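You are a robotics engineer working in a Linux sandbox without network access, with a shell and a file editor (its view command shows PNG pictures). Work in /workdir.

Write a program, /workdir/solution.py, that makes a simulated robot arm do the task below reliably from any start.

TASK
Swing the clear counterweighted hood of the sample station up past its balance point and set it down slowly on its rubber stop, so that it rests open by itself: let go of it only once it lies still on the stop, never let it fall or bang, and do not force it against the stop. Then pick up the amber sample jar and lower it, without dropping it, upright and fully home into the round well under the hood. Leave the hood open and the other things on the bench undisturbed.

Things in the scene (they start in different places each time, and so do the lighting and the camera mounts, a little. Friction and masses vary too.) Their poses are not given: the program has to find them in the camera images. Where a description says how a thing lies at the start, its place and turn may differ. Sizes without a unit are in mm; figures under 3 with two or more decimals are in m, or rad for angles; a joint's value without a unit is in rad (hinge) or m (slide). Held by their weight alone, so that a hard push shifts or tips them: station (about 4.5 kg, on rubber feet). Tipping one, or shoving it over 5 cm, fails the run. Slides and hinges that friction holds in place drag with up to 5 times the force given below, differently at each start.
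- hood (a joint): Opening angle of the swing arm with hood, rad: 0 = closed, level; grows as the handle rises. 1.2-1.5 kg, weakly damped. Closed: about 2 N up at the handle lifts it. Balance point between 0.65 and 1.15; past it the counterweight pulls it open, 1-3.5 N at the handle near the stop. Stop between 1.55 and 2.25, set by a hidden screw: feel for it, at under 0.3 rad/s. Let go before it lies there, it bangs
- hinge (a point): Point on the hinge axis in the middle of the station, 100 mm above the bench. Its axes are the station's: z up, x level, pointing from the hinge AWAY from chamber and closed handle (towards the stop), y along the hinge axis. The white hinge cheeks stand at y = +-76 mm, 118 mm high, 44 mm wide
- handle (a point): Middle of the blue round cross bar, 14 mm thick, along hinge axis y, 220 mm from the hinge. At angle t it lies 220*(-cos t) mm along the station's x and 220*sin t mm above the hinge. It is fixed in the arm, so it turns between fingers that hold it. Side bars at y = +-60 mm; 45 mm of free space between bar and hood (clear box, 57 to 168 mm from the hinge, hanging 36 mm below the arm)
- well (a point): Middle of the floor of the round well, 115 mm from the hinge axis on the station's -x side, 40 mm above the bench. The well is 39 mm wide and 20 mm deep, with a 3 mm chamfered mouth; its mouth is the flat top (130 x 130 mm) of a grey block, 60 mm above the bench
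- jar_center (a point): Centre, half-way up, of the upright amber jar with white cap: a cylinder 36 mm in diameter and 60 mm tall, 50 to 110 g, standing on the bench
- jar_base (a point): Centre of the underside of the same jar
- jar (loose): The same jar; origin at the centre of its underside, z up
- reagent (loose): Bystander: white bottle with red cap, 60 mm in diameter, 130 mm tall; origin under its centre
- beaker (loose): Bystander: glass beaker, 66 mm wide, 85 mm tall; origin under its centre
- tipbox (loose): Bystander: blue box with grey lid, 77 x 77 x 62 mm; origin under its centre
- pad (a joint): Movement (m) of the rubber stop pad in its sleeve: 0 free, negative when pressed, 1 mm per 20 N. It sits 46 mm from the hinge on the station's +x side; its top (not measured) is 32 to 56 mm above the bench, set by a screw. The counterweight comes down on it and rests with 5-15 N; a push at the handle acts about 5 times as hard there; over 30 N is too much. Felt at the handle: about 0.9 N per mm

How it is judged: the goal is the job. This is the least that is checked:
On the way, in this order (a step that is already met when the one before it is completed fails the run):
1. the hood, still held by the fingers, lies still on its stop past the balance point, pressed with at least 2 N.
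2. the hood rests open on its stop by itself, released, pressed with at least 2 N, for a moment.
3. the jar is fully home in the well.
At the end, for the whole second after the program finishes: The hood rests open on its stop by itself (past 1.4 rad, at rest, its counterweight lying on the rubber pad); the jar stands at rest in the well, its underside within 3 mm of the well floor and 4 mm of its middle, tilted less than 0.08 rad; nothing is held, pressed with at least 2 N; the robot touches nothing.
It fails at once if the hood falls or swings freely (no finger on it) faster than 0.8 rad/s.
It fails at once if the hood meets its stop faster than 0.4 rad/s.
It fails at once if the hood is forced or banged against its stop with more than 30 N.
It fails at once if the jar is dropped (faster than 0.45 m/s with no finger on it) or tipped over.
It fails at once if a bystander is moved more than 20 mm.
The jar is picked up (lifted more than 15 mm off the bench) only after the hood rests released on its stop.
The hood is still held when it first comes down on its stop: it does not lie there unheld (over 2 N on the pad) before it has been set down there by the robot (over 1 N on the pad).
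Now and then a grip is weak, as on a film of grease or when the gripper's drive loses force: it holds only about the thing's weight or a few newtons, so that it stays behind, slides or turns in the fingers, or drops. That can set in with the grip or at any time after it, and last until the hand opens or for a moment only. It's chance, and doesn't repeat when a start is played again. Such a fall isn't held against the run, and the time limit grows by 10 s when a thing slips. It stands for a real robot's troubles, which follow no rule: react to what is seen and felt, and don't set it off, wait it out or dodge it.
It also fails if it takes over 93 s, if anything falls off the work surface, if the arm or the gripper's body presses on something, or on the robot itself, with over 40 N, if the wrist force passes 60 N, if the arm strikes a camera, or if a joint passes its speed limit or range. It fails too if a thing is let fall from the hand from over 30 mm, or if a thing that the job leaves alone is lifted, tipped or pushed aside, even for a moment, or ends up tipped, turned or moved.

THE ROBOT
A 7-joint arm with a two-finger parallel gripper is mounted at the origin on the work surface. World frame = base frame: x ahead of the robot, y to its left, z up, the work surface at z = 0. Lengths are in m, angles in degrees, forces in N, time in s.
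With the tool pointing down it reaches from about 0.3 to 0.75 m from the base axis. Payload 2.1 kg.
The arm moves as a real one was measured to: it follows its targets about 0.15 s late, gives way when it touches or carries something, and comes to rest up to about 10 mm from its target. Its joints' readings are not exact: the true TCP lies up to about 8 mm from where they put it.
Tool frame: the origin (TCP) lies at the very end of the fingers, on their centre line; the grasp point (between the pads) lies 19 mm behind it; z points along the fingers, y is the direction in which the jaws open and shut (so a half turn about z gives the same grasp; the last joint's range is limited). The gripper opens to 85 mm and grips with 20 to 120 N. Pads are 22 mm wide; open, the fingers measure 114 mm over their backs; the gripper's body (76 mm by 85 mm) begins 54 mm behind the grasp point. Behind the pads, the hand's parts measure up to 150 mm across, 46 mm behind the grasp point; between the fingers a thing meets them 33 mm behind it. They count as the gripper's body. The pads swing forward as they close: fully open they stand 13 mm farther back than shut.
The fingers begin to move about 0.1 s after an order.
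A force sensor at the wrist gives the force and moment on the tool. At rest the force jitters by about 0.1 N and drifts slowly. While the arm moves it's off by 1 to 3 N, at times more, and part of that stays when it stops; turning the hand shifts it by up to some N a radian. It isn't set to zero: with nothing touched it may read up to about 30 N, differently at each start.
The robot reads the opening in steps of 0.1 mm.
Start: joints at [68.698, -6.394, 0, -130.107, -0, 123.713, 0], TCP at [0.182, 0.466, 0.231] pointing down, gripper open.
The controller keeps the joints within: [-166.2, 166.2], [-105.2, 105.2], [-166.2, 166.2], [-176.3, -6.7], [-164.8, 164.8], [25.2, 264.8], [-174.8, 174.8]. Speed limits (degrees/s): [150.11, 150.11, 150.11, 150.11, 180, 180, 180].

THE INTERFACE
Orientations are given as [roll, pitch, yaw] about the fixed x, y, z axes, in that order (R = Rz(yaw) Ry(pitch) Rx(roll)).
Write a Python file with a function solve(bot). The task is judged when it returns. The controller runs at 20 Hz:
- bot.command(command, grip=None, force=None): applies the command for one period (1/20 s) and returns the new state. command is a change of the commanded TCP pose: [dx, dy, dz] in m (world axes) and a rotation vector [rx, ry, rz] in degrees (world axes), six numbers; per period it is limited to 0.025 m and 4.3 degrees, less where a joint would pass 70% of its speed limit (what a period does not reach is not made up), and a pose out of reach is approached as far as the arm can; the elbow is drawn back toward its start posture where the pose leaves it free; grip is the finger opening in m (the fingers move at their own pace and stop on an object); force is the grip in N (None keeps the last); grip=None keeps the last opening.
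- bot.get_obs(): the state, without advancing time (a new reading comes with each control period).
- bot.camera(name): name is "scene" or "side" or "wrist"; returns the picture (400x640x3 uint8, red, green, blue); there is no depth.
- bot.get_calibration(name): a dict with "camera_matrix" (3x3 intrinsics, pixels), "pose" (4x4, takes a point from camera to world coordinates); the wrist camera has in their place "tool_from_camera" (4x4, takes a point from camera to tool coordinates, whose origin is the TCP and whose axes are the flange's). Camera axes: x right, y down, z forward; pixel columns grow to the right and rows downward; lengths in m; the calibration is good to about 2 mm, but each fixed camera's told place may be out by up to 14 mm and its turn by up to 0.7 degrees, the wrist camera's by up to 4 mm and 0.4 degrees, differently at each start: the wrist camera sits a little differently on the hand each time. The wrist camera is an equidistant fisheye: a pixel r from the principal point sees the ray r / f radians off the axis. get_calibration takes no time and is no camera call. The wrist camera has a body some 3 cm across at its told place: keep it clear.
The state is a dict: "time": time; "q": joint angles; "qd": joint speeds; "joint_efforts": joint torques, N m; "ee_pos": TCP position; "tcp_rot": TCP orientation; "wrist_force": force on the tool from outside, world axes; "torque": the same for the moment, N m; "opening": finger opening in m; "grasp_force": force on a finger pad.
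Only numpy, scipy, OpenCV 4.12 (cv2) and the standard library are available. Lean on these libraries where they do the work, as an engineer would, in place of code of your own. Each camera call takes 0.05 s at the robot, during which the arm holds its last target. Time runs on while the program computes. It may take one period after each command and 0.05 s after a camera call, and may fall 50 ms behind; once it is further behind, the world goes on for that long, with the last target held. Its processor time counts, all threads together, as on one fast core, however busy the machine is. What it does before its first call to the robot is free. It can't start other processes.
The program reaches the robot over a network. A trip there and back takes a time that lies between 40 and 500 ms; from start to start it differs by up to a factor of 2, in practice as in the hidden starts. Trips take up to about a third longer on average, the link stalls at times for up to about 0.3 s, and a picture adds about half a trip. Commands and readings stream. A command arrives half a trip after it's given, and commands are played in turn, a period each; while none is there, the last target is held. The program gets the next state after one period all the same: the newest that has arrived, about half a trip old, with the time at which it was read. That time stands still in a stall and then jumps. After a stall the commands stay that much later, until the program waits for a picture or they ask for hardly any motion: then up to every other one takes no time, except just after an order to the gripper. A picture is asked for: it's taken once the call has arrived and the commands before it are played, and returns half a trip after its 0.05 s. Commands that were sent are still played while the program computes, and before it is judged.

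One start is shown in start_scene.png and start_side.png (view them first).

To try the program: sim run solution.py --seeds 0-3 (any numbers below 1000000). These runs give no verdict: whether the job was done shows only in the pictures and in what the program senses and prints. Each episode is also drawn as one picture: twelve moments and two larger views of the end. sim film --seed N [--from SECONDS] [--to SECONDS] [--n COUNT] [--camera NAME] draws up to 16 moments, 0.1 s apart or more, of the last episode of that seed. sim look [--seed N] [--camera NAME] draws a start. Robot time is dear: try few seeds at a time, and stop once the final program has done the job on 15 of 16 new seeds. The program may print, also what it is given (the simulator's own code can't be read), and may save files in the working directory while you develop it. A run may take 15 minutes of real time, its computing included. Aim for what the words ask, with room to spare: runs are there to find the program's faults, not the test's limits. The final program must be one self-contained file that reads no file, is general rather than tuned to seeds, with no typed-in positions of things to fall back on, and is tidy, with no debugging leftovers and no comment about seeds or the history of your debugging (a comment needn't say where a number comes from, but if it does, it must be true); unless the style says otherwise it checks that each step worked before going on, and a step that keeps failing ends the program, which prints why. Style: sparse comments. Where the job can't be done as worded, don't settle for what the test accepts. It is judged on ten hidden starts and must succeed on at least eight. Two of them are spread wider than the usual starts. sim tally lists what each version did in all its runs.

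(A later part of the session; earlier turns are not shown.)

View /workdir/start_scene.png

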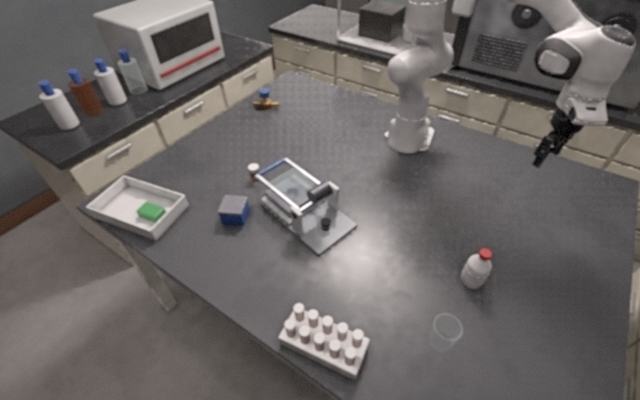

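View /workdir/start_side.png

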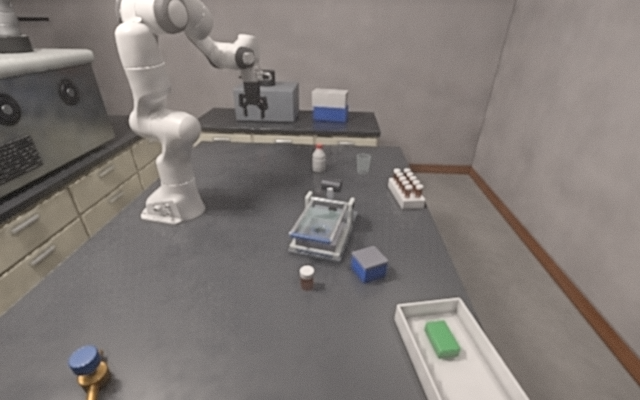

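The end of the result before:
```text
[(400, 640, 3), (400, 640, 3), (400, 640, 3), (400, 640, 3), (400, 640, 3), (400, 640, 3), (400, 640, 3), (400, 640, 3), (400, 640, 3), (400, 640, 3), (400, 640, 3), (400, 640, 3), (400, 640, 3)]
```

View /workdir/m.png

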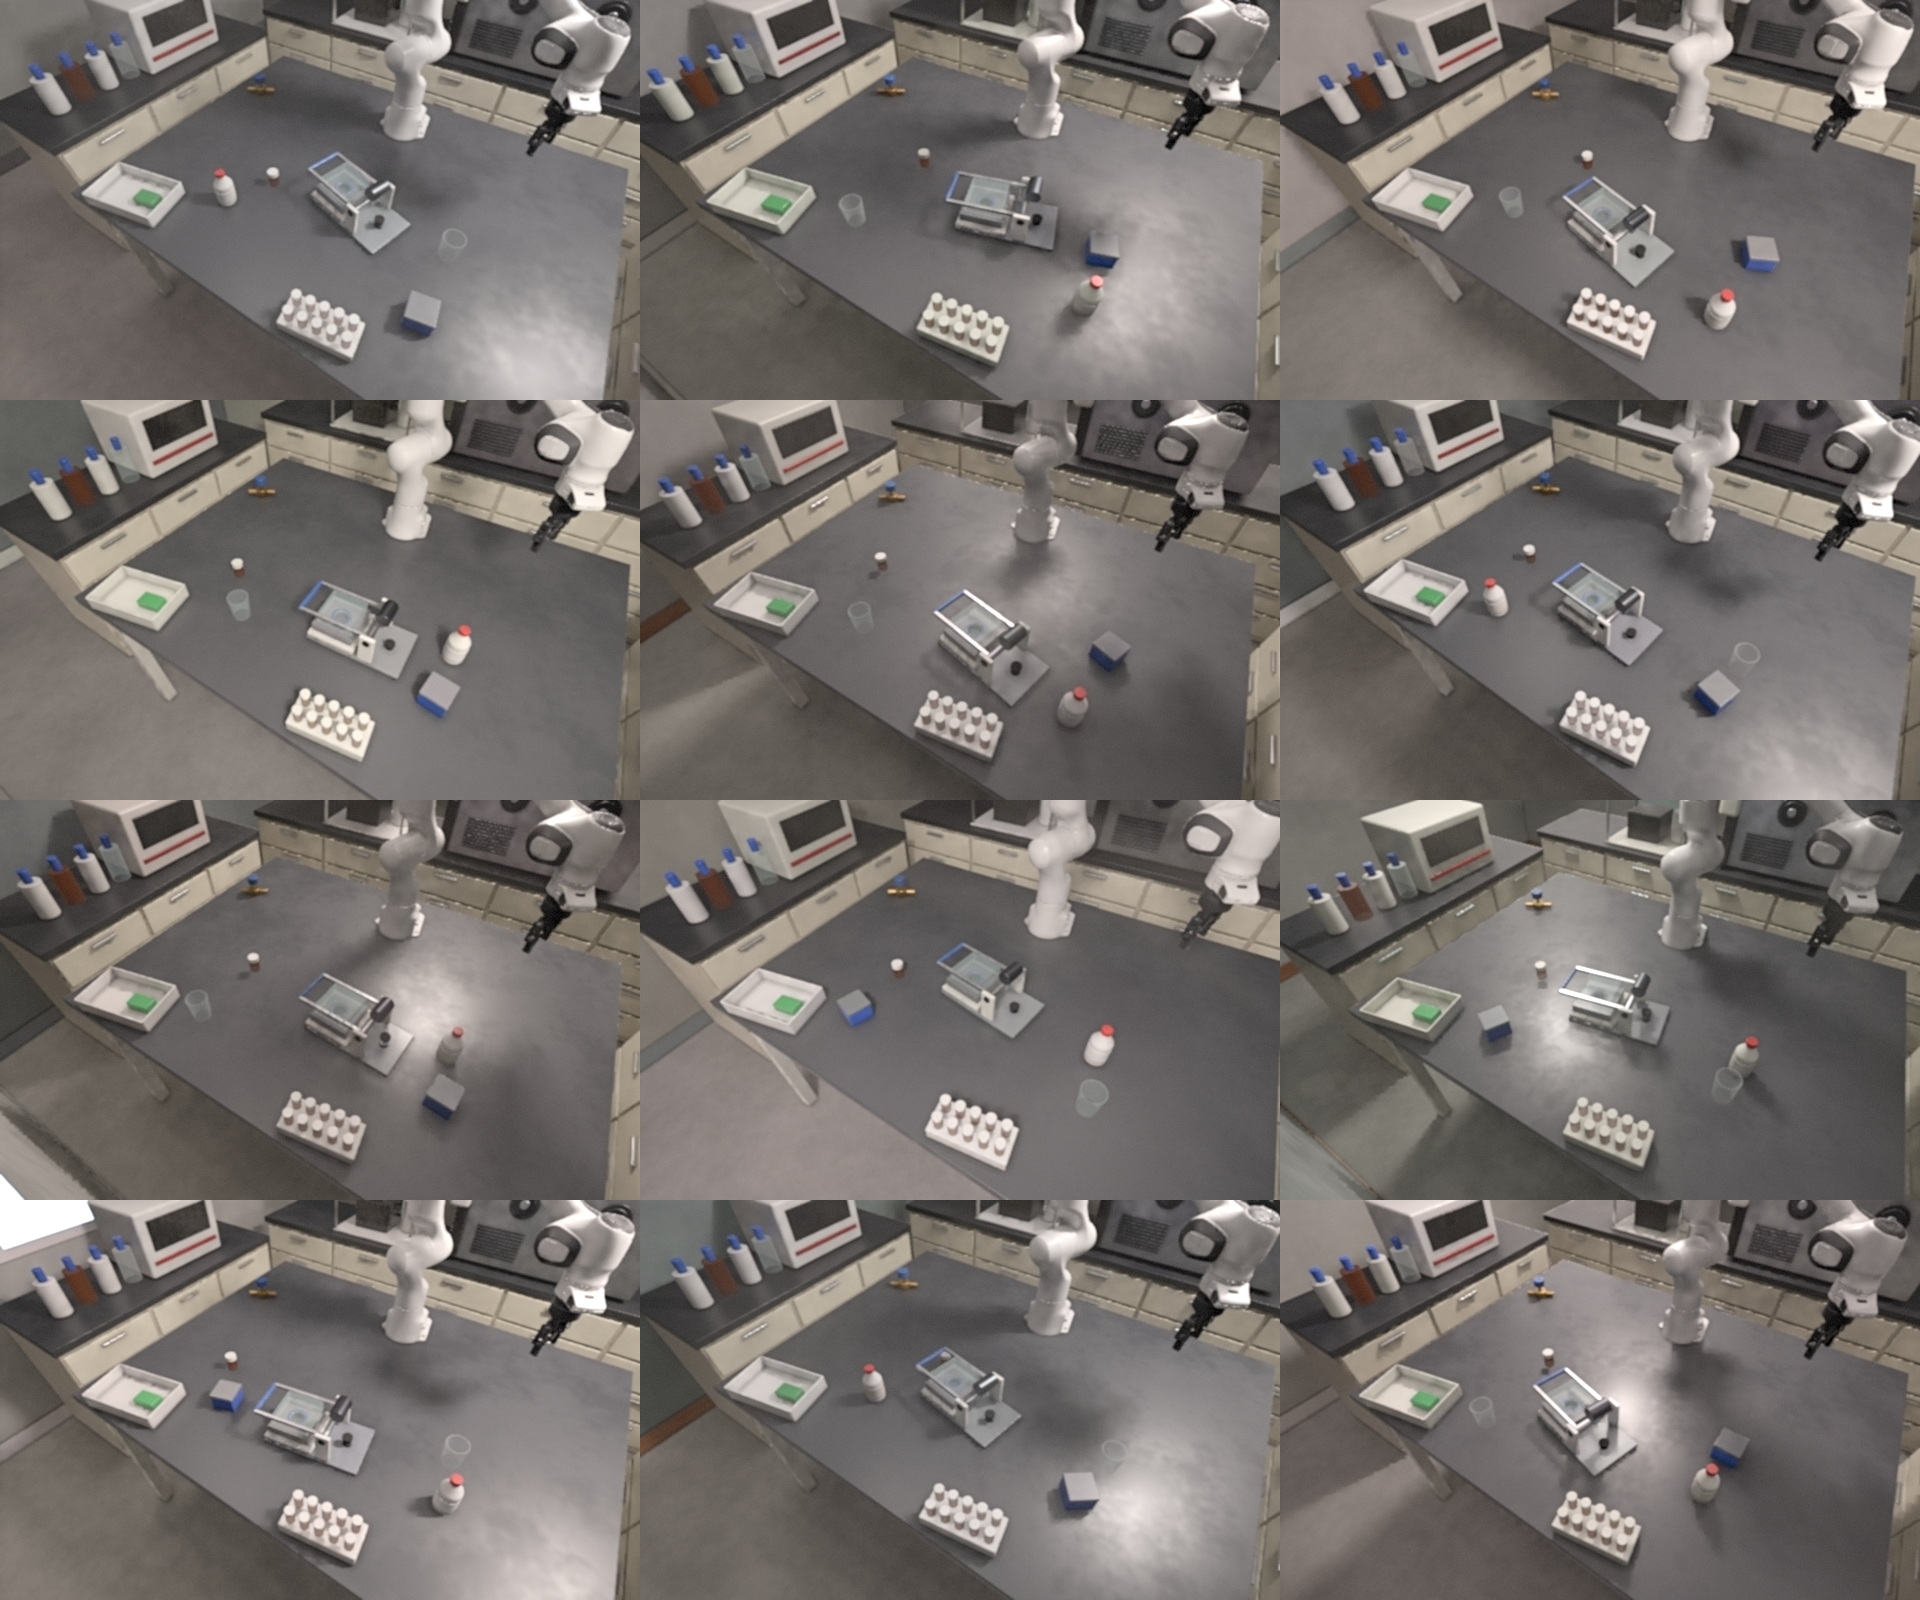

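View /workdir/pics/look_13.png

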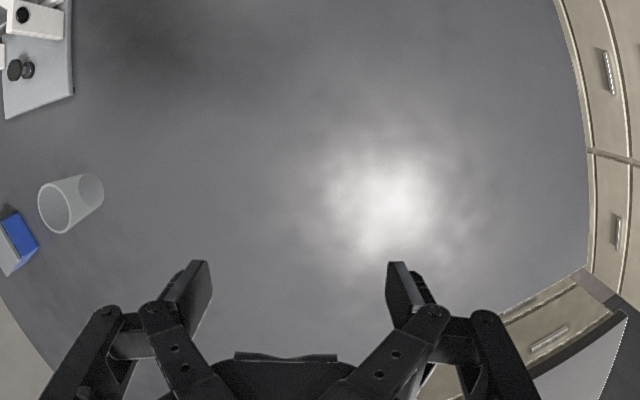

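```bash
cd /workdir; mkdir -p d; cat > probe.py <<'E'
import numpy as np, cv2, pickle, time
from scipy.spatial.transform import Rotation as Rot
def solve(bot):
    np.set_printoptions(precision=4,suppress=True,linewidth=160)
    s=bot.get_obs(); print(s)
    cal={n:bot.get_calibration(n) for n in('scene','side','wrist')}; print(cal)
    D={'cal':cal,'log':[],'shots':[]}
    D['scene']=bot.camera('scene');D['side']=bot.camera('side')
    p=np.array(s['ee_pos']);R=Rot.from_euler('xyz',s['tcp_rot'],degrees=True)
    def go(P,Q,T):
        nonlocal p,R
        n=int(T*20);p0=p.copy();R0=R;rv=(Q*R.inv()).as_rotvec()
        for i in range(1,n+16):
            u=min(1,i/n);u=u*u*(3-2*u)
            pn=p0+(np.array(P)-p0)*u;Rn=Rot.from_rotvec(rv*u)*R0
            s=bot.command(np.r_[pn-p,(Rn*R.inv()).as_rotvec(degrees=True)]);p=pn;R=Rn
            D['log'].append((p.copy(),R.as_matrix(),s))
        im=bot.camera('wrist');s=bot.get_obs();D['shots'].append((im,s));print(P,s['time'],s['ee_pos'],s['tcp_rot'],s['q'],s['wrist_force'],s['torque'])
    down=lambda y:Rot.from_euler('xyz',[180,0,y],degrees=True)
    y0=s['tcp_rot'][2]
    go([.45,0,.3],down(y0),3)
    go([.45,-.15,.25],down(y0),1.5)
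    go([.45,-.15,.2],down(y0+30),1.5)
    go([.45,-.25,.2],down(y0+30),1.5)
    go([.45,-.15,.25],down(y0-60),2.5)
    pickle.dump(D,open('d/probe.pkl','wb'))
    cv2.imwrite('m.png',np.vstack([np.hstack([D['shots'][i][0],D['shots'][i+1][0]]) for i in (0,2,3)])[...,::-1])
E
sim run probe.py --seeds 0
```

View /workdir/m.png

```text
seed 0: ran (16.32 s, 0.07 s of it while the program computed)
  peaks (forces smoothed over 0.04 s; joint_speed as a share of its limit): {'wrist_N': 0.68, 'joint_speed': 0.33}
  printed:
    {'time': 0.0, 'q': array([  68.6962,   -6.436 ,    0.0027, -130.1593,   -0.    ,  123.7028,    0.0027]), 'qd': array([-0.0981, -0.031 , -0.075 ,  0.0053,  0.0541,  0.1506,  0.0087]), 'joint_efforts': array([ -0.0176, -26.7322,  -0.0899,  22.9237,   0.6604,   2.4242,  -0.0122]), 'ee_pos': array([0.1815, 0.4655, 0.2313]), 'tcp_rot': array([179.9997,   0.0205,  68.6962]), 'wrist_force': array([  3.7639,   7.3184, -12.2638]), 'torque': array([ 0.1791, -0.2311, -0.085 ]), 'grasp_force': 0.0, 'opening': 0.085386}
    {'scene': {'camera_matrix': array([[351.3592,   0.    , 321.9796],
           [  0.    , 351.3592, 198.4451],
           [  0.    ,   0.    ,   1.    ]]), 'pose': array([[-0.5454,  0.619 , -0.5652,  1.1585],
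           [ 0.8381,  0.4137, -0.3556,  0.3652],
           [ 0.0137, -0.6676, -0.7444,  0.8949],
           [ 0.    ,  0.    ,  0.    ,  1.    ]])}, 'side': {'camera_matrix': array([[317.8336,   0.    , 323.8371],
           [  0.    , 317.8336, 202.8126],
           [  0.    ,   0.    ,   1.    ]]), 'pose': array([[ 0.9994,  0.0189, -0.0273,  0.5918],
           [ 0.033 , -0.4899,  0.8712, -1.0296],
           [ 0.0031, -0.8716, -0.4903,  0.6434],
           [ 0.    ,  0.    ,  0.    ,  1.    ]])}, 'wrist': {'camera_matrix': array([[316.5741,   0.    , 317.6751],
           [  0.    , 316.5741, 199.1942],
           [  0.    ,   0.    ,   1.    ]]), 'tool_from_camera': array([[ 0.0004,  0.9523,  0.3053, -0.0766],
           [-1.    ,  0.0004, -0.    , -0.0103],
           [-0.0002, -0.3053,  0.9523, -0.1438],
           [ 0.    ,  0.    ,  0.    ,  1.    ]])}}
    [0.45, 0, 0.3] 4.2083 [ 0.4509 -0.0002  0.2989] [178.7618  -0.1432  68.303 ] [  21.7237  -20.6841  -19.5936 -133.3396   -7.9264  114.7421  -61.8064] [  3.7617   7.4206 -12.3281] [ 0.1633 -0.1878 -0.086 ]
    [0.45, -0.15, 0.25] 6.6083 [ 0.4433 -0.1487  0.2505] [-179.3526    0.6796   68.3079] [  -1.1815  -13.1582  -16.3042 -133.6437   -4.9643  120.2017  -82.8329] [  3.8114   7.4705 -12.4282] [ 0.1563 -0.2507 -0.0959]
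    [0.45, -0.15, 0.2] 9.025 [ 0.4452 -0.1495  0.202 ] [-178.6715    0.18     98.3108] [  -8.611    -8.636    -9.4659 -136.8825   -2.7183  127.219  -114.6005] [  2.5623   7.2466 -12.0996] [ 0.1851 -0.2524 -0.0811]
    [0.45, -0.25, 0.2] 11.4917 [ 0.4452 -0.2485  0.2002] [-179.3657    0.5134   98.2958] [ -20.4078   -2.3924   -8.3801 -130.3389   -1.4429  127.7666 -126.1874] [  2.4666   7.3905 -12.3423] [ 0.1933 -0.2233 -0.0761]
    [0.45, -0.15, 0.25] 14.9167 [ 0.456  -0.1539  0.2466] [179.2912  -0.0014   9.8104] [ -21.991   -10.819     3.5013 -132.6286    0.0399  122.1673  -28.3813] [  5.4954   5.7376 -12.4288] [ 0.1211 -0.177  -0.0446]
seed 0 drawn, picture: /workdir/pics/film_1_0.png
1 run
```

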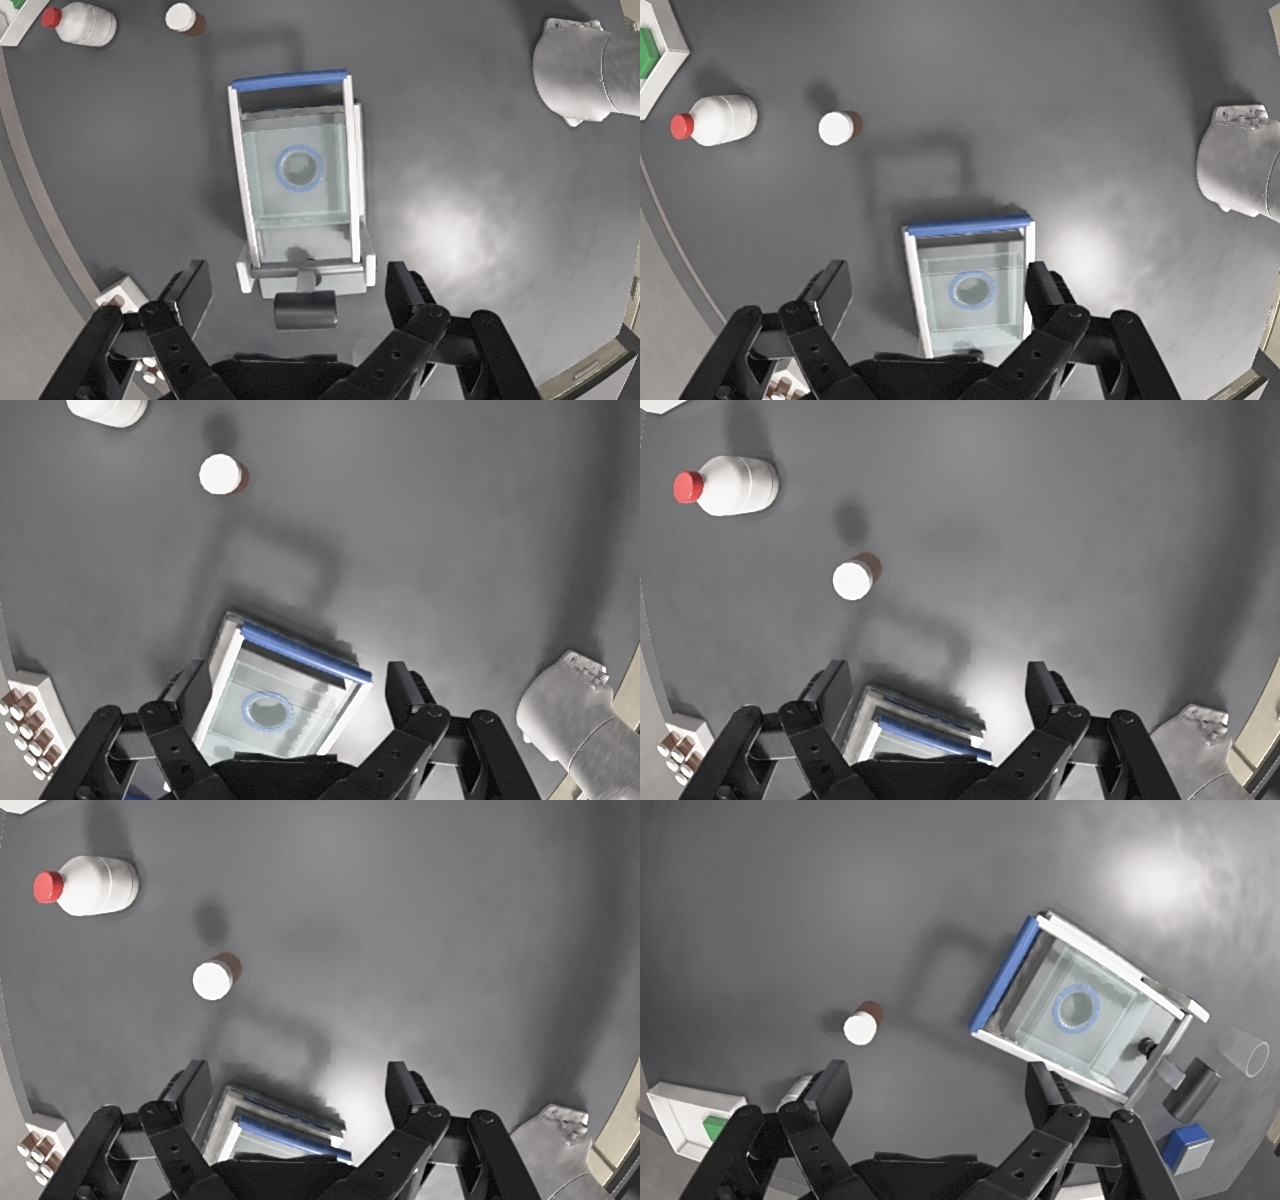

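```bash
cd /workdir; python3 -c "import matplotlib" ; cat > plot.py <<'E'
import numpy as np,cv2
def plot(t,panels,fn='m.png',W=1500,H=230):
    out=[]
    for name,Y in panels:
        Y=np.array(Y,float).reshape(len(t),-1);im=np.full((H,W,3),255,np.uint8)
        lo,hi=np.nanmin(Y),np.nanmax(Y);hi+=1e-9
        X=lambda a:60+(np.array(a)-t[0])/(t[-1]-t[0])*(W-70);V=lambda v:H-18-(v-lo)/(hi-lo)*(H-36)
        def ticks(a,b,n):
            s=10**np.floor(np.log10((b-a)/n));s*=min([k for k in(1,2,5,10) if (b-a)/(s*k)<=n]);return np.arange(np.ceil(a/s)*s,b,s)
        for v in ticks(lo,hi,9):
            cv2.line(im,(60,int(V(v))),(W,int(V(v))),(220,)*3);cv2.putText(im,'%.4g'%round(v,6),(2,int(V(v))+4),0,.4,(0,0,0))
        for v in ticks(t[0],t[-1],30):
            cv2.line(im,(int(X(v)),0),(int(X(v)),H),(220,)*3);cv2.putText(im,'%.4g'%v,(int(X(v)),H-3),0,.4,(0,0,0))
        for k,c in zip(range(Y.shape[1]),[(0,0,220),(0,160,0),(220,0,0),(0,0,0),(200,0,200),(0,160,200),(150,150,0)]):
            ok=np.isfinite(Y[:,k]);cv2.polylines(im,[np.c_[X(t),V(Y[:,k])][ok].astype(np.int32)],False,c,1,cv2.LINE_AA)
        cv2.putText(im,name,(70,14),0,.5,(0,0,0));out.append(im)
    cv2.imwrite(fn,np.vstack(out))
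E
python3 -c "
import pickle,numpy as np,cv2
from plot import plot
D=pickle.load(open('d/probe.pkl','rb'));L=D['log']
t=np.array([l[2]['time'] for l in L]);g=lambda k:np.array([l[2][k] for l in L])
print(np.round(np.diff(t),3)[:200])
plot(t,[('F',g('wrist_force')-g('wrist_force')[0]),('M',g('torque')-g('torque')[0]),('err',1000*(g('ee_pos')-np.array([l[0] for l in L])).clip(-.015,.015)),('qd',g('qd'))])
a=cv2.resize(D['shots'][0][0][40:360,180:420],None,fx=3,fy=3,interpolation=cv2.INTER_CUBIC);b=cv2.resize(D['shots'][4][0][80:400,310:630],None,fx=3,fy=3,interpolation=cv2.INTER_CUBIC)
cv2.imwrite('m2.png',np.hstack([a,b])[...,::-1])
"
```

View /workdir/m.png

View /workdir/m2.png

```text
[0.108 0.05  0.05  0.05  0.05  0.05  0.042 0.05  0.05  0.058 0.05  0.05
 0.05  0.058 0.042 0.042 0.058 0.05  0.05  0.042 0.058 0.05  0.05  0.05
 0.05  0.05  0.05  0.05  0.05  0.05  0.05  0.05  0.05  0.058 0.042 0.05
 0.05  0.05  0.05  0.042 0.058 0.058 0.042 0.05  0.042 0.058 0.05  0.05
 0.05  0.05  0.05  0.05  0.05  0.05  0.05  0.05  0.058 0.033 0.058 0.05
 0.042 0.058 0.05  0.05  0.058 0.042 0.05  0.05  0.05  0.05  0.058 0.033
 0.058 0.05  0.233 0.05  0.05  0.05  0.05  0.05  0.05  0.05  0.042 0.058
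 0.05  0.05  0.05  0.05  0.05  0.058 0.042 0.05  0.05  0.05  0.05  0.058
 0.042 0.042 0.058 0.05  0.05  0.05  0.05  0.05  0.058 0.042 0.042 0.058
 0.05  0.05  0.05  0.05  0.05  0.05  0.05  0.05  0.05  0.042 0.058 0.2
 0.05  0.05  0.05  0.05  0.05  0.05  0.05  0.058 0.033 0.058 0.05  0.05
 0.05  0.05  0.05  0.05  0.042 0.058 0.05  0.05  0.042 0.05  0.058 0.05
 0.05  0.042 0.058 0.042 0.058 0.05  0.042 0.058 0.05  0.05  0.05  0.05
 0.05  0.042 0.058 0.05  0.05  0.042 0.058 0.05  0.208 0.058 0.05  0.05
 0.05  0.05  0.05  0.05  0.025 0.075 0.05  0.05  0.042 0.058 0.05  0.05
 0.05  0.05  0.05  0.05  0.05  0.05  0.05  0.05  0.05  0.05  0.05  0.05
 0.058 0.033 0.058 0.05  0.042 0.058 0.05  0.05 ]
Traceback (most recent call last):
  File "<string>", line 1, in <module>
    import matplotlib
ModuleNotFoundError: No module named 'matplotlib'
```

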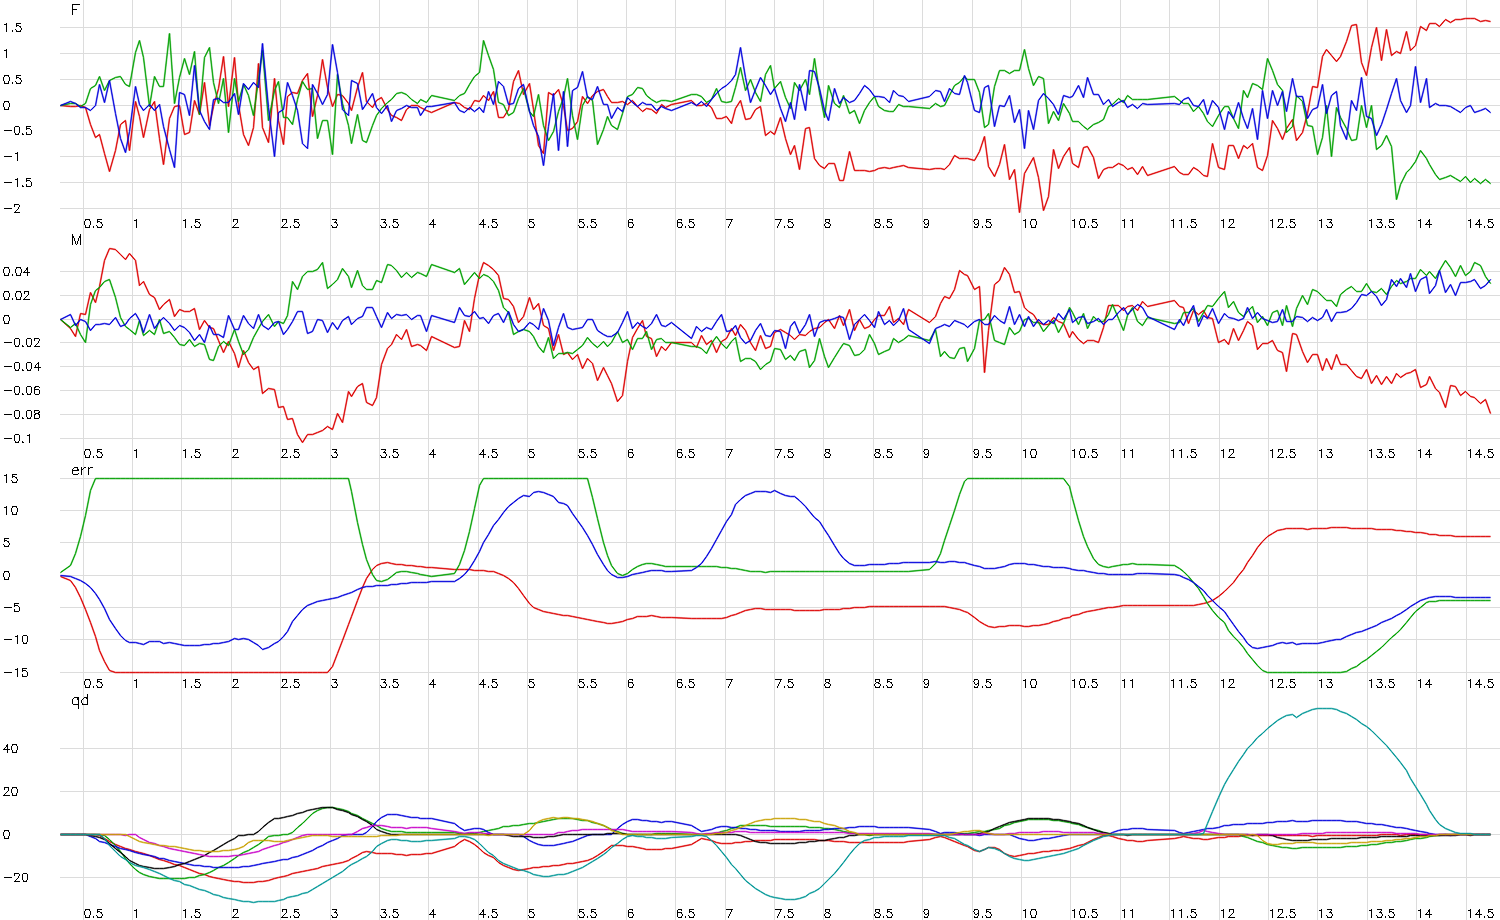

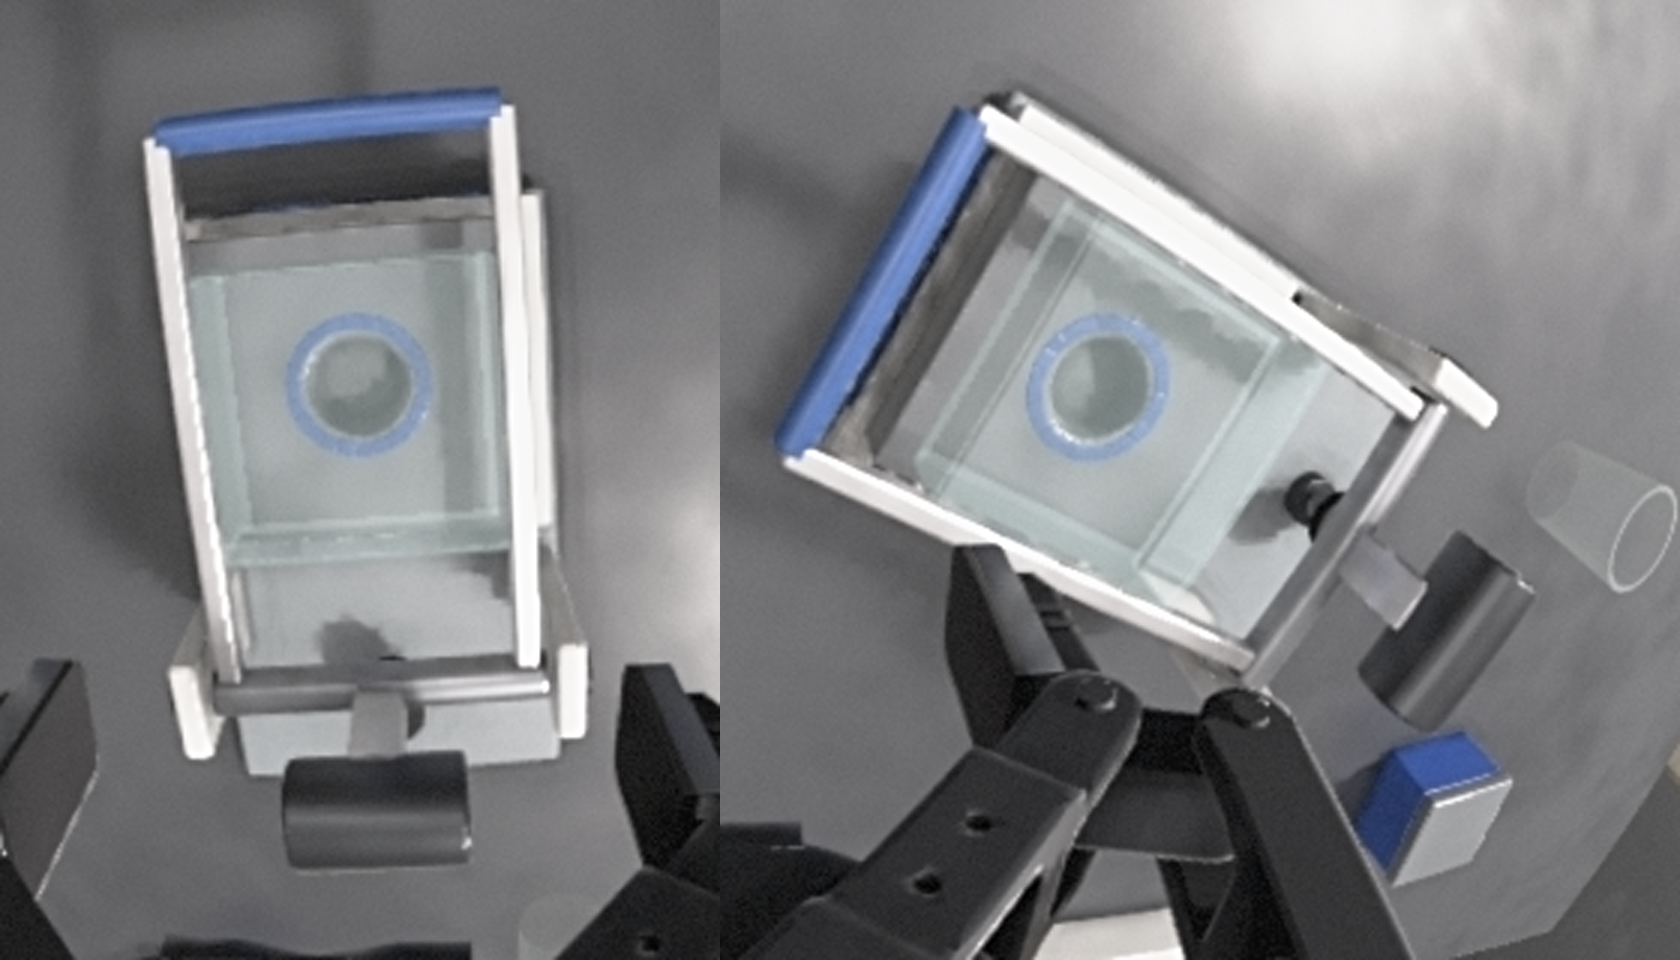

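```bash
cd /workdir; cat > t1.py <<'E'
import pickle,numpy as np,cv2
from scipy.spatial.transform import Rotation as Rot
np.set_printoptions(precision=4,suppress=True)
D=pickle.load(open('d/probe.pkl','rb'));c=D['cal']['wrist'];K=c['camera_matrix']
def pose(s):
    T=np.eye(4);T[:3,:3]=Rot.from_euler('xyz',s['tcp_rot'],degrees=True).as_matrix();T[:3,3]=s['ee_pos'];return T@c['tool_from_camera']
def ortho(im,T,z,x0,y0,w,h,res=.001):
    X,Y=np.meshgrid(x0+res*np.arange(w),y0+res*np.arange(h));P=(np.dstack([X,Y,X*0+z])-T[:3,3])@T[:3,:3]
    r=np.hypot(P[...,0],P[...,1]);a=np.arctan2(r,P[...,2])/r*K[0,0]
    return cv2.remap(im,(P[...,0]*a+K[0,2]).astype('f'),(P[...,1]*a+K[1,2]).astype('f'),cv2.INTER_LINEAR)
rows=[]
for z in(.1,.06):
    r=[]
    for i in(0,1,2,4):
        im,s=D['shots'][i];o=ortho(im,pose(s),z,.3,-.42,400,500);r.append(o)
        f=o.astype(float);b=(f[...,2]-f[...,0])/(f.sum(2)/3+10)
        for name,m in(('blue',b>(.4 if z==.1 else .2)),('white',f.min(2)>200)):
            cs,_=cv2.findContours(m.astype(np.uint8),cv2.RETR_LIST,cv2.CHAIN_APPROX_NONE)
            for k in cs:
                if 600<cv2.contourArea(k)<3500: print(z,i,name,np.round(np.hstack(cv2.minAreaRect(k) if z==.1 else cv2.fitEllipse(k)),1))
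    rows.append(np.hstack(r))
cv2.imwrite('m.png',np.vstack(rows)[...,::-1])
E
python3 t1.py
```

View /workdir/m.png

```text
0.1 0 blue [137.8 318.   15.  123.   72. ]
0.1 0 white [100.8 419.3 171.3  16.   72.7]
0.1 0 white [226.7 395.1 201.3   9.5  73. ]
0.1 0 white [225.  192.   34.4  32.5  76. ]
0.1 0 white [377.  107.5  32.4  43.1  50.2]
0.1 1 blue [137.7 320.8  15.7 123.   72.9]
0.1 1 white [156.3 478.8  28.3  50.2  45. ]
0.1 1 white [223.2 389.6 177.9  10.5  73. ]
0.1 1 white [222.  178.5  31.   34.   90. ]
0.1 1 white [350.1 106.8  47.8 101.5  71.6]
0.1 2 blue [134.1 324.   16.9 123.7  72.9]
0.1 2 white [172.5 432.5  37.   51.   90. ]
0.1 2 white [112.8 397.3 115.2  23.9  73.7]
0.1 2 white [208.4 396.7 180.   36.5  74.4]
0.1 2 white [223.8 179.8  31.6  31.9  18.4]
0.1 2 white [351.5 123.6  24.8  98.6  83.3]
0.1 4 blue [141.4 317.   17.2 123.7  72.7]
0.1 4 white [103.8 418.8 172.9  17.9  72.5]
0.1 4 white [229.  394.6 200.1  10.5  73.1]
0.1 4 white [220.  182.5  33.   36.   90. ]
0.06 0 blue [170.2 419.4  49.1  50.3  63.6]
0.06 0 blue [170.1 419.2  58.2  58.9 140.6]
0.06 0 blue [141.9 313.6  20.2 182.6  72.4]
0.06 0 white [102.6 435.9  17.5 211.5 163. ]
0.06 0 white [238.8 394.3   9.6 298.6 163. ]
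0.06 0 white [237.9 173.2  33.6  40.6  27. ]
0.06 1 blue [169.9 421.1  50.3  51.3  99.9]
0.06 1 blue [170.4 420.5  56.4  56.8 125.9]
0.06 1 blue [144.8 335.   21.3 184.5  72.9]
0.06 1 white [237.  407.9  11.2 282.  162.9]
0.06 1 white [238.1 175.7  35.1  39.5  61.2]
0.06 1 white [372.4 100.3  46.8  87.7  54.1]
0.06 2 blue [141.3 341.6  23.5 160.2  73.7]
0.06 2 white [169.8 476.7  33.4  69.9 113.5]
0.06 2 white [106.2 425.8  26.  145.3 161. ]
0.06 2 white [135.4 383.4  28.8  39.9   0.5]
0.06 2 white [219.3 422.3  40.7 177.5 165. ]
0.06 2 white [235.5 177.5  35.7  38.4  62.9]
0.06 2 white [364.  113.5  28.8  79.8  80.8]
0.06 4 blue [172.  415.9  48.5  50.1  79.5]
0.06 4 blue [172.  416.1  57.8  57.9 114.5]
0.06 4 blue [147.6 324.2  22.3 180.5  72.4]
0.06 4 white [ 21.2 467.   50.4  81.7 171.3]
0.06 4 white [103.3 428.   20.1 195.2 162.5]
0.06 4 white [246.4 400.3  10.8 309.5 163.2]
0.06 4 white [239.8 171.5  35.   43.2  52.1]
```

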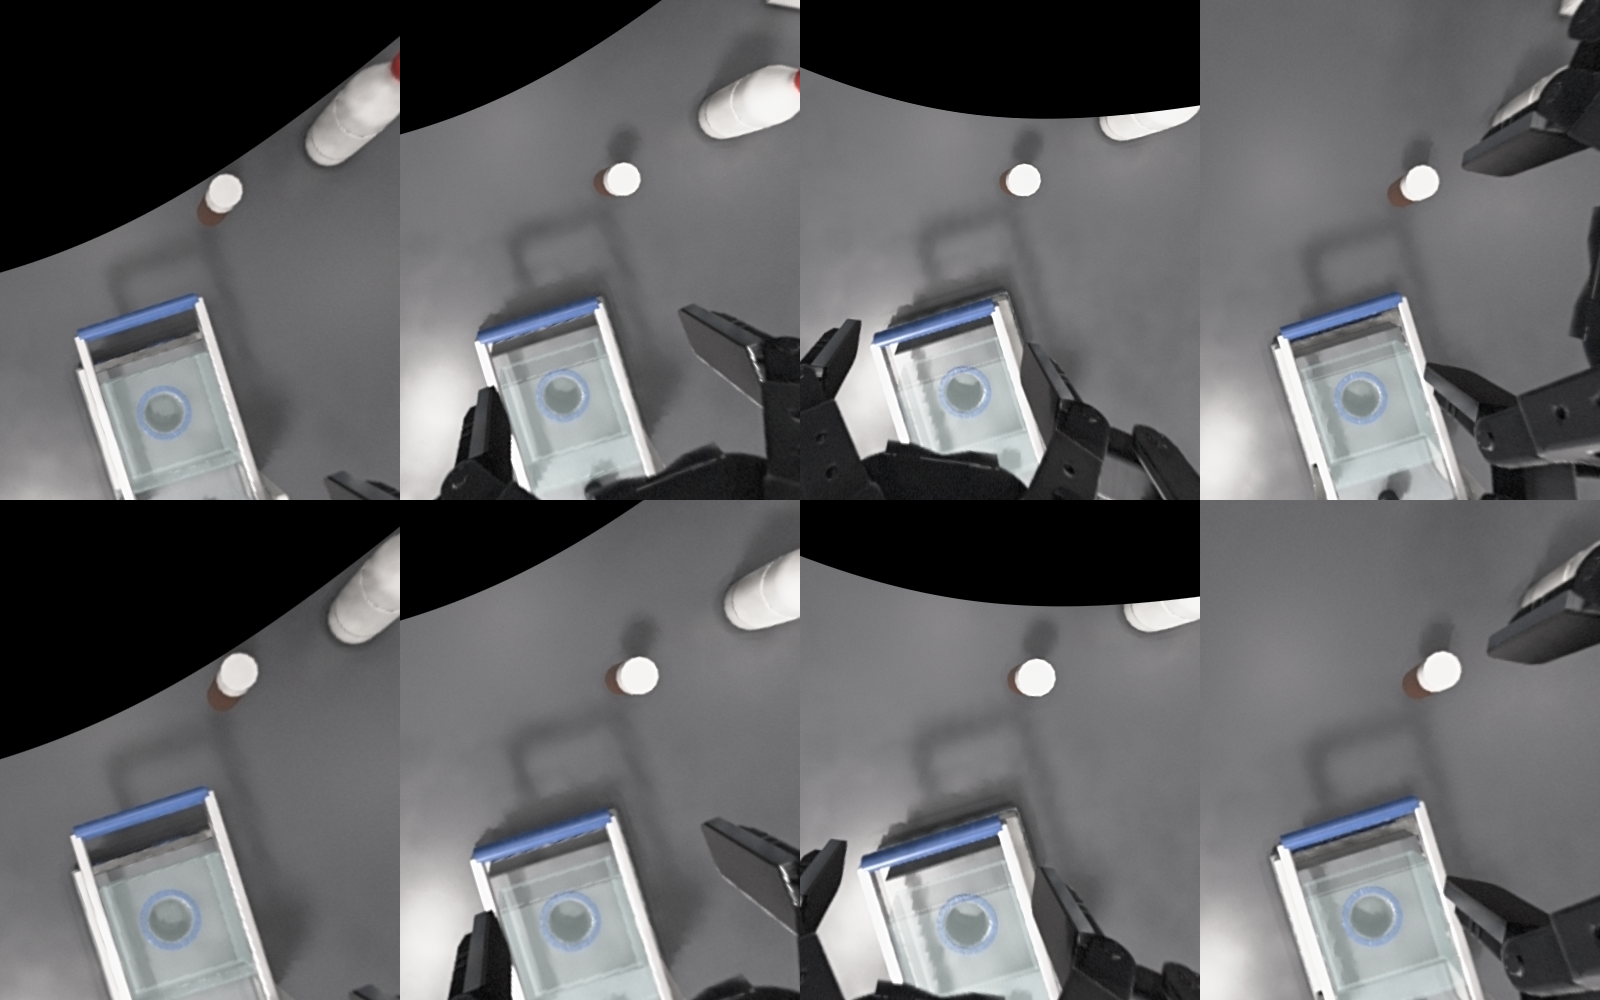

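```bash
cd /workdir; cat > rec.txt <<'E'


# ---- development recorder ----
import pickle as _pk, traceback as _tb
_solve = solve
class _Rec:
    def __init__(s, b): s.b=b; s.log=[]; s.shots=[]; s.cal={n:b.get_calibration(n) for n in('scene','side','wrist')}
    def command(s, c, grip=None, force=None):
        o=s.b.command(c, grip=grip, force=force); s.log.append((np.array(c),grip,o)); return o
    def get_obs(s): return s.b.get_obs()
    def get_calibration(s,n): return s.b.get_calibration(n)
    def camera(s,n):
        im=s.b.camera(n); s.shots.append((n,im,s.b.get_obs())); return im
DBG=[]
def solve(bot):
    np.set_printoptions(precision=4,suppress=True,linewidth=160)
    r=_Rec(bot)
    try: _solve(r)
    except Exception: print(_tb.format_exc())
    tag='%06d'%int(abs(r.cal['scene']['pose'][0,3])*1e8%1e6)
    print('tag',tag)
    _pk.dump(dict(log=r.log,shots=r.shots,cal=r.cal,dbg=DBG),open('/workdir/d/%s.pkl'%tag,'wb'))
E
cat > run.sh <<'E'
#!/bin/bash
cat ${2:-solution.py} rec.txt | sed 's/#DBG //' > dev.py
sim run dev.py --seeds $1 | tee -a runs.log
E
chmod +x run.sh
cat > v1.py <<'E'
import cv2
import numpy as np
from scipy.optimize import least_squares
from scipy.spatial.transform import Rotation as Rot

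DT = 0.05
UP = np.array([0.0, 0.0, 1.0])
PAD_DEPTH = 0.019
ARM_RADIUS, HINGE_Z = 0.220, 0.100
WELL_OFFSET, MOUTH_Z = 0.115, 0.060
RING_RADIUS = 0.027

class Failure(Exception):
    pass

def pointing_down(yaw):
    return Rot.from_euler("xyz", [np.pi, 0, yaw])

def heading(yaw):
    return np.array([np.cos(yaw), np.sin(yaw), 0.0])

class View:
    def __init__(self, image, matrix, pose, fisheye):
        self.image = image.astype(np.float32)
        self.matrix, self.pose, self.fisheye = matrix, pose, fisheye
        self.eye = pose[:3, 3]
        r, g, b = cv2.split(self.image)
        self.grey = (r + g + b) / 3
        self.blue = (b - (r+g)/2) / (self.grey + 10)

    def project(self, points):
        p = (points - self.eye) @ self.pose[:3, :3]
        r = np.hypot(p[..., 0], p[..., 1]) + 1e-9
        k = np.arctan2(r, p[..., 2]) / r if self.fisheye else 1 / np.maximum(p[..., 2], 1e-3)
        return p[..., :2] * k[..., None] * np.diag(self.matrix)[:2] + self.matrix[:2, 2]

    def sample(self, channel, points):
        return cv2.remap(channel, self.project(points).astype(np.float32), None, cv2.INTER_LINEAR)

def plane(centre, half, step):
    a = np.arange(-half, half + step / 2, step)
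    x, y = np.meshgrid(a, a)
    return centre + np.dstack([x, y, 0 * x])

def rays(n):
    a = np.linspace(0, 2 * np.pi, n, endpoint=False)
    return np.c_[np.cos(a), np.sin(a), 0 * a]

def fit_circle(points, centre, radius):
    fit = least_squares(lambda c: np.hypot(*(points[:, :2] - c[:2]).T) - c[2], [*centre[:2], radius], loss="cauchy", f_scale=0.0005, x_scale=0.001)
    return np.r_[fit.x[:2], centre[2]], fit.x[2], np.sum(np.abs(fit.fun) < 0.001)

def match_ring(view, guess, reach):
    grid = plane(guess, reach + 0.036, 0.001)
    r = np.linalg.norm(plane(np.zeros(3), 0.036, 0.001), axis=2)
    template = (np.abs(r - RING_RADIUS) < 0.003).astype(np.float32)
    score = cv2.matchTemplate(view.sample(view.blue, grid).clip(0, 0.3), template, cv2.TM_CCOEFF_NORMED)
    _, best, _, (col, row) = cv2.minMaxLoc(score)
    return best, grid[row + 36, col + 36]

def fit_ring(view, centre):
    out = rays(60)
    radii = RING_RADIUS + np.linspace(-0.007, 0.007, 57)
    for _ in range(2):
        blue = view.sample(view.blue, centre + out[:, None] * radii[:, None])
        floor = np.maximum(blue[:, :4].mean(1), blue[:, -4:].mean(1))
        top = blue.max(1)
        w = (blue - (0.7 * floor + 0.3 * top)[:, None]).clip(0) + 1e-9
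        w = np.minimum(w, 0.4 * (top - floor)[:, None]+1e-9)
        seen = top - floor > 0.05
        if seen.sum() < 20:
            return None
        points = centre + out * (w @ radii / w.sum(1))[:, None]
        centre, radius, good = fit_circle(points[seen], centre, RING_RADIUS)
    print('ring', view.eye, centre, radius, good)
    return centre

def find_station(view, centre, reach):
    step = 0.002 if reach > 0.2 else 0.001
    grid = plane(np.r_[centre[:2], HINGE_Z], reach, step)
    mask = (view.sample(view.blue, grid) > 0.25).astype(np.uint8)
    mask = cv2.morphologyEx(mask, cv2.MORPH_CLOSE, np.ones((3, 3)))
    found = []
    for contour in cv2.findContours(mask, cv2.RETR_EXTERNAL, cv2.CHAIN_APPROX_NONE)[0]:
        middle, size, angle = cv2.minAreaRect(contour)
        if 0.095 < max(size) * step < 0.15 and 0.006 < min(size) * step < 0.028:
            bar = grid[0, 0] + np.r_[middle, 0] * step
            across = np.radians(angle + (90 if size[0] > size[1] else 0))
            for yaw in (across, across + np.pi):
                guess = bar + (ARM_RADIUS - WELL_OFFSET) * heading(yaw) + (MOUTH_Z - HINGE_Z) * UP
                found.append((*match_ring(view, guess, 0.015), bar, yaw, size))
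    found.sort(key=lambda f: -f[0])
    print(found)
    score, ring, bar, yaw, _ = found[0]
    fit_ring(view, ring)
    return Station(bar + ARM_RADIUS * heading(yaw), yaw % (2*np.pi))

class Station:
    def __init__(self, hinge, yaw):
        self.hinge, self.yaw = hinge, yaw
        self.x, self.y = heading(yaw), heading(yaw + np.pi / 2)
    def radial(self, t): return -np.cos(t) * self.x + np.sin(t) * UP
    def tangent(self, t): return np.sin(t) * self.x + np.cos(t) * UP
    def handle(self, t): return self.hinge + ARM_RADIUS * self.radial(t)
    def well(self): return self.hinge - WELL_OFFSET * self.x + (MOUTH_Z - HINGE_Z) * UP
    def hand(self, t, back=0.0):
        tilt = -0.52 + np.logaddexp(0, (t - np.pi / 2 + 0.52) * 10) / 10
        rot = Rot.from_rotvec(tilt * self.y) * pointing_down(self.yaw - np.pi / 2)
        return self.handle(t) + rot.apply([0, 0, PAD_DEPTH - 0.003 - back]), rot

class Arm:
    def __init__(self, bot):
        self.bot = bot
        self.read(bot.get_obs())
        self.goal, self.goal_rot = self.pos, self.rot

    def read(self, state):
        self.state = state
        self.time = state["time"]
        self.pos = np.array(state["ee_pos"])
        self.rot = Rot.from_euler("xyz", state["tcp_rot"], degrees=True)
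        self.force = np.array(state["wrist_force"])
        self.opening = state["opening"]

    def step(self, pos=None, rot=None, trim=0.0, grip=None, force=None):
        pos = self.goal if pos is None else pos
        rot = self.goal_rot if rot is None else rot
        shift = pos - self.goal + trim * (self.goal - self.pos)
        turn = (rot * self.goal_rot.inv()).as_rotvec() + trim * (self.goal_rot * self.rot.inv()).as_rotvec()
        self.goal, self.goal_rot = pos, rot
        self.read(self.bot.command(np.r_[shift, np.degrees(turn)], grip=grip, force=force))

    def wait(self, seconds, **gripper):
        forces = []
        for _ in range(round(seconds / DT)):
            self.step(**gripper); gripper = {}
            forces.append(self.force)
        return np.mean(forces[len(forces) // 2:], axis=0)

    def move(self, pos, rot=None, speed=0.25, **gripper):
        p0, r0 = self.goal, self.goal_rot
        turn = np.zeros(3) if rot is None else (rot * r0.inv()).as_rotvec()
        d = np.linalg.norm(pos - p0)
        n = int(max(d / speed, np.linalg.norm(turn) / 0.85, 2.5*d**.5) / DT) + 2
        for u in np.arange(1, n + 1) / n:
            u = u * u * (3 - 2 * u)
            self.step(p0 + u * (pos - p0), Rot.from_rotvec(u * turn) * r0, **gripper); gripper = {}

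    def settle(self, tolerance=0.001, seconds=1.5):
        self.wait(0.3)
        for _ in range(round(seconds / DT)):
            if np.linalg.norm(self.goal - self.pos) < tolerance:
                break
            self.step(trim=0.1)

    def look(self, name="wrist"):
        image = self.bot.camera(name)
        self.read(self.bot.get_obs())
        cal = self.bot.get_calibration(name)
        if name != "wrist":
            return View(image, cal["camera_matrix"], cal["pose"], False)
        tool = np.eye(4)
        tool[:3, :3], tool[:3, 3] = self.rot.as_matrix(), self.pos
        return View(image, cal["camera_matrix"], tool @ cal["tool_from_camera"], True)

def solve(bot):
    arm = Arm(bot)
    arm.look('scene'); arm.look('side')
    arm.move(np.array([0.5, -0.1, 0.36]), pointing_down(0), speed=0.3)
    arm.wait(0.4)
    st = find_station(arm.look(), np.array([0.5, 0, 0]), 0.45)
    arm.move(*st.hand(0, 0.08)); arm.settle(0.003)
    st = find_station(arm.look(), st.handle(0), 0.1)
    arm.move(*st.hand(0, 0.035), grip=0.045)
    arm.move(*st.hand(0), speed=0.06); arm.settle()
    zero = arm.wait(0.3); arm.look()
    arm.wait(1.0, grip=0, force=25); print(arm.time, arm.opening, arm.force - zero); arm.look()
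    t = 0; v = 0; off = np.zeros(3); hist = []
    while t < 2.35:
        vmax = min(0.27, 0.04 + 1.2 * max(0, 1.47 - t))
        v = min(vmax, v + 0.02); t += v * DT
        f = arm.force - zero
        fr = f @ st.radial(t); fy = f @ st.y
        dead = lambda a: a - np.clip(a, -2.5, 2.5)
        off += 0.00005 * (dead(fr) * st.radial(t) + dead(fy) * st.y)
        p, r = st.hand(t); arm.step(p + off, r)
        ft = (arm.force - zero) @ st.tangent(t); hist.append(ft)
        DBG.append((arm.time, t, ft, fr, fy, *(arm.pos - p)@np.c_[st.tangent(t), st.radial(t), st.y]))
        if t > 1.48 and np.median(hist[-30:-10]) - np.mean(hist[-3:]) > 1.6: break
        if arm.opening < 0.008: print('lost'); break
    print('stop', t, arm.time, off)
    for i in range(30):
        arm.step(); f = arm.force - zero
        DBG.append((arm.time, t, f @ st.tangent(t), f @ st.radial(t), f @ st.y, *(arm.pos - p)@np.c_[st.tangent(t), st.radial(t), st.y]))
    arm.look()
    arm.step(grip=0.05)
    for i in range(20):
        arm.step(); f = arm.force - zero
        DBG.append((arm.time, t, f @ st.tangent(t), f @ st.radial(t), f @ st.y, *(arm.pos - p)@np.c_[st.tangent(t), st.radial(t), st.y]))
    arm.move(*st.hand(t, 0.07), speed=0.1); arm.wait(.4,grip=0.085); arm.look()
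    w = st.well()
    arm.move(w - 0.05 * st.x + 0.34 * UP, pointing_down(st.yaw))
    for h in (0.2, 0.08):
        arm.move(w + h * UP); arm.settle(); view = arm.look(); fit_ring(view, match_ring(view, w, 0.015)[1])
    arm.move(w - 0.15 * st.x + 0.15 * UP); arm.wait(.4); arm.look()
E
./run.sh 0-1 v1.py
```

```text
seed 0: ran (38.68 s)
  peaks (forces smoothed over 0.04 s; joint_speed as a share of its limit): {'wrist_N': 7.47, 'joint_speed': 0.49}
  printed:
    [(0.8632839322090149, array([ 0.4719, -0.0069,  0.06  ]), array([ 0.4393, -0.107 ,  0.1   ]), np.float64(1.2649174950552462), (8.481866836547852, 61.02928924560547)), (0.06539104878902435, array([ 0.3927, -0.2011,  0.06  ]), array([ 0.4393, -0.107 ,  0.1   ]), np.float64(4.406510148645039), (8.481866836547852, 61.02928924560547))]
    ring [ 0.422  -0.0878  0.5007] [ 0.4717 -0.0073  0.06  ] 0.02680103975814423 60
    [(0.8767107725143433, array([ 0.4694, -0.0046,  0.06  ]), array([ 0.4397, -0.104 ,  0.1   ]), np.float64(1.2737320256311904), (18.55808448791504, 131.54579162597656)), (0.048831138759851456, array([ 0.4009, -0.1904,  0.06  ]), array([ 0.4397, -0.104 ,  0.1   ]), np.float64(4.4153246792209835), (18.55808448791504, 131.54579162597656))]
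    ring [ 0.3378 -0.1736  0.2858] [ 0.4691 -0.0044  0.06  ] 0.0267952677584931 60
    9.875 0.013034 [-0.6192 -0.2235  0.4828]
    stop 1.7303831928089486 23.1917 [-0.0052 -0.0013  0.0051]
    ring [ 0.4388 -0.0721  0.4051] [0.4692 0.0002 0.06  ] 0.027074109732668553 60
    ring [ 0.4393 -0.0742  0.2829] [0.4686 0.0041 0.06  ] 0.027371490366595128 60
    tag 852015
seed 1: ran (42.0 s, 0.05 s of it while the program computed)
  peaks (forces smoothed over 0.04 s; joint_speed as a share of its limit): {'wrist_N': 11.75, 'joint_speed': 0.57}
  printed:
    [(0.852979838848114, array([0.5218, 0.034 , 0.06  ]), array([ 0.5491, -0.0676,  0.1   ]), np.float64(1.8244704101082143), (61.84423828125, 7.923232555389404)), (0.11038778722286224, array([ 0.5645, -0.1832,  0.06  ]), array([ 0.5491, -0.0676,  0.1   ]), np.float64(4.966063063698007), (61.84423828125, 7.923232555389404))]
    ring [ 0.422  -0.0878  0.5008] [0.5217 0.0336 0.06  ] 0.02678221663975386 60
    [(0.864677369594574, array([0.5171, 0.0402, 0.06  ]), array([ 0.5472, -0.0602,  0.1   ]), np.float64(1.8313987069078395), (125.41729736328125, 19.19586753845215)), (0.08743458241224289, array([ 0.5892, -0.1507,  0.06  ]), array([ 0.5472, -0.0602,  0.1   ]), np.float64(4.972991360497632), (125.41729736328125, 19.19586753845215))]
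    ring [ 0.4997 -0.1771  0.2839] [0.5171 0.0402 0.06  ] 0.0267220128136537 60
    9.2333 0.013034 [-0.1971  1.766   0.9571]
    stop 1.9983831928089488 29.1583 [-0.0006  0.0009  0.0121]
    ring [ 0.5294 -0.0355  0.4036] [0.5185 0.0464 0.06  ] 0.02704397107945984 60
    ring [ 0.529  -0.0351  0.2847] [0.5176 0.0494 0.06  ] 0.02731215108275162 60
    tag 477450
seed 0 drawn, picture: /workdir/pics/film_3_0.png
seed 1 drawn, picture: /workdir/pics/film_3_1.png
2 run
```

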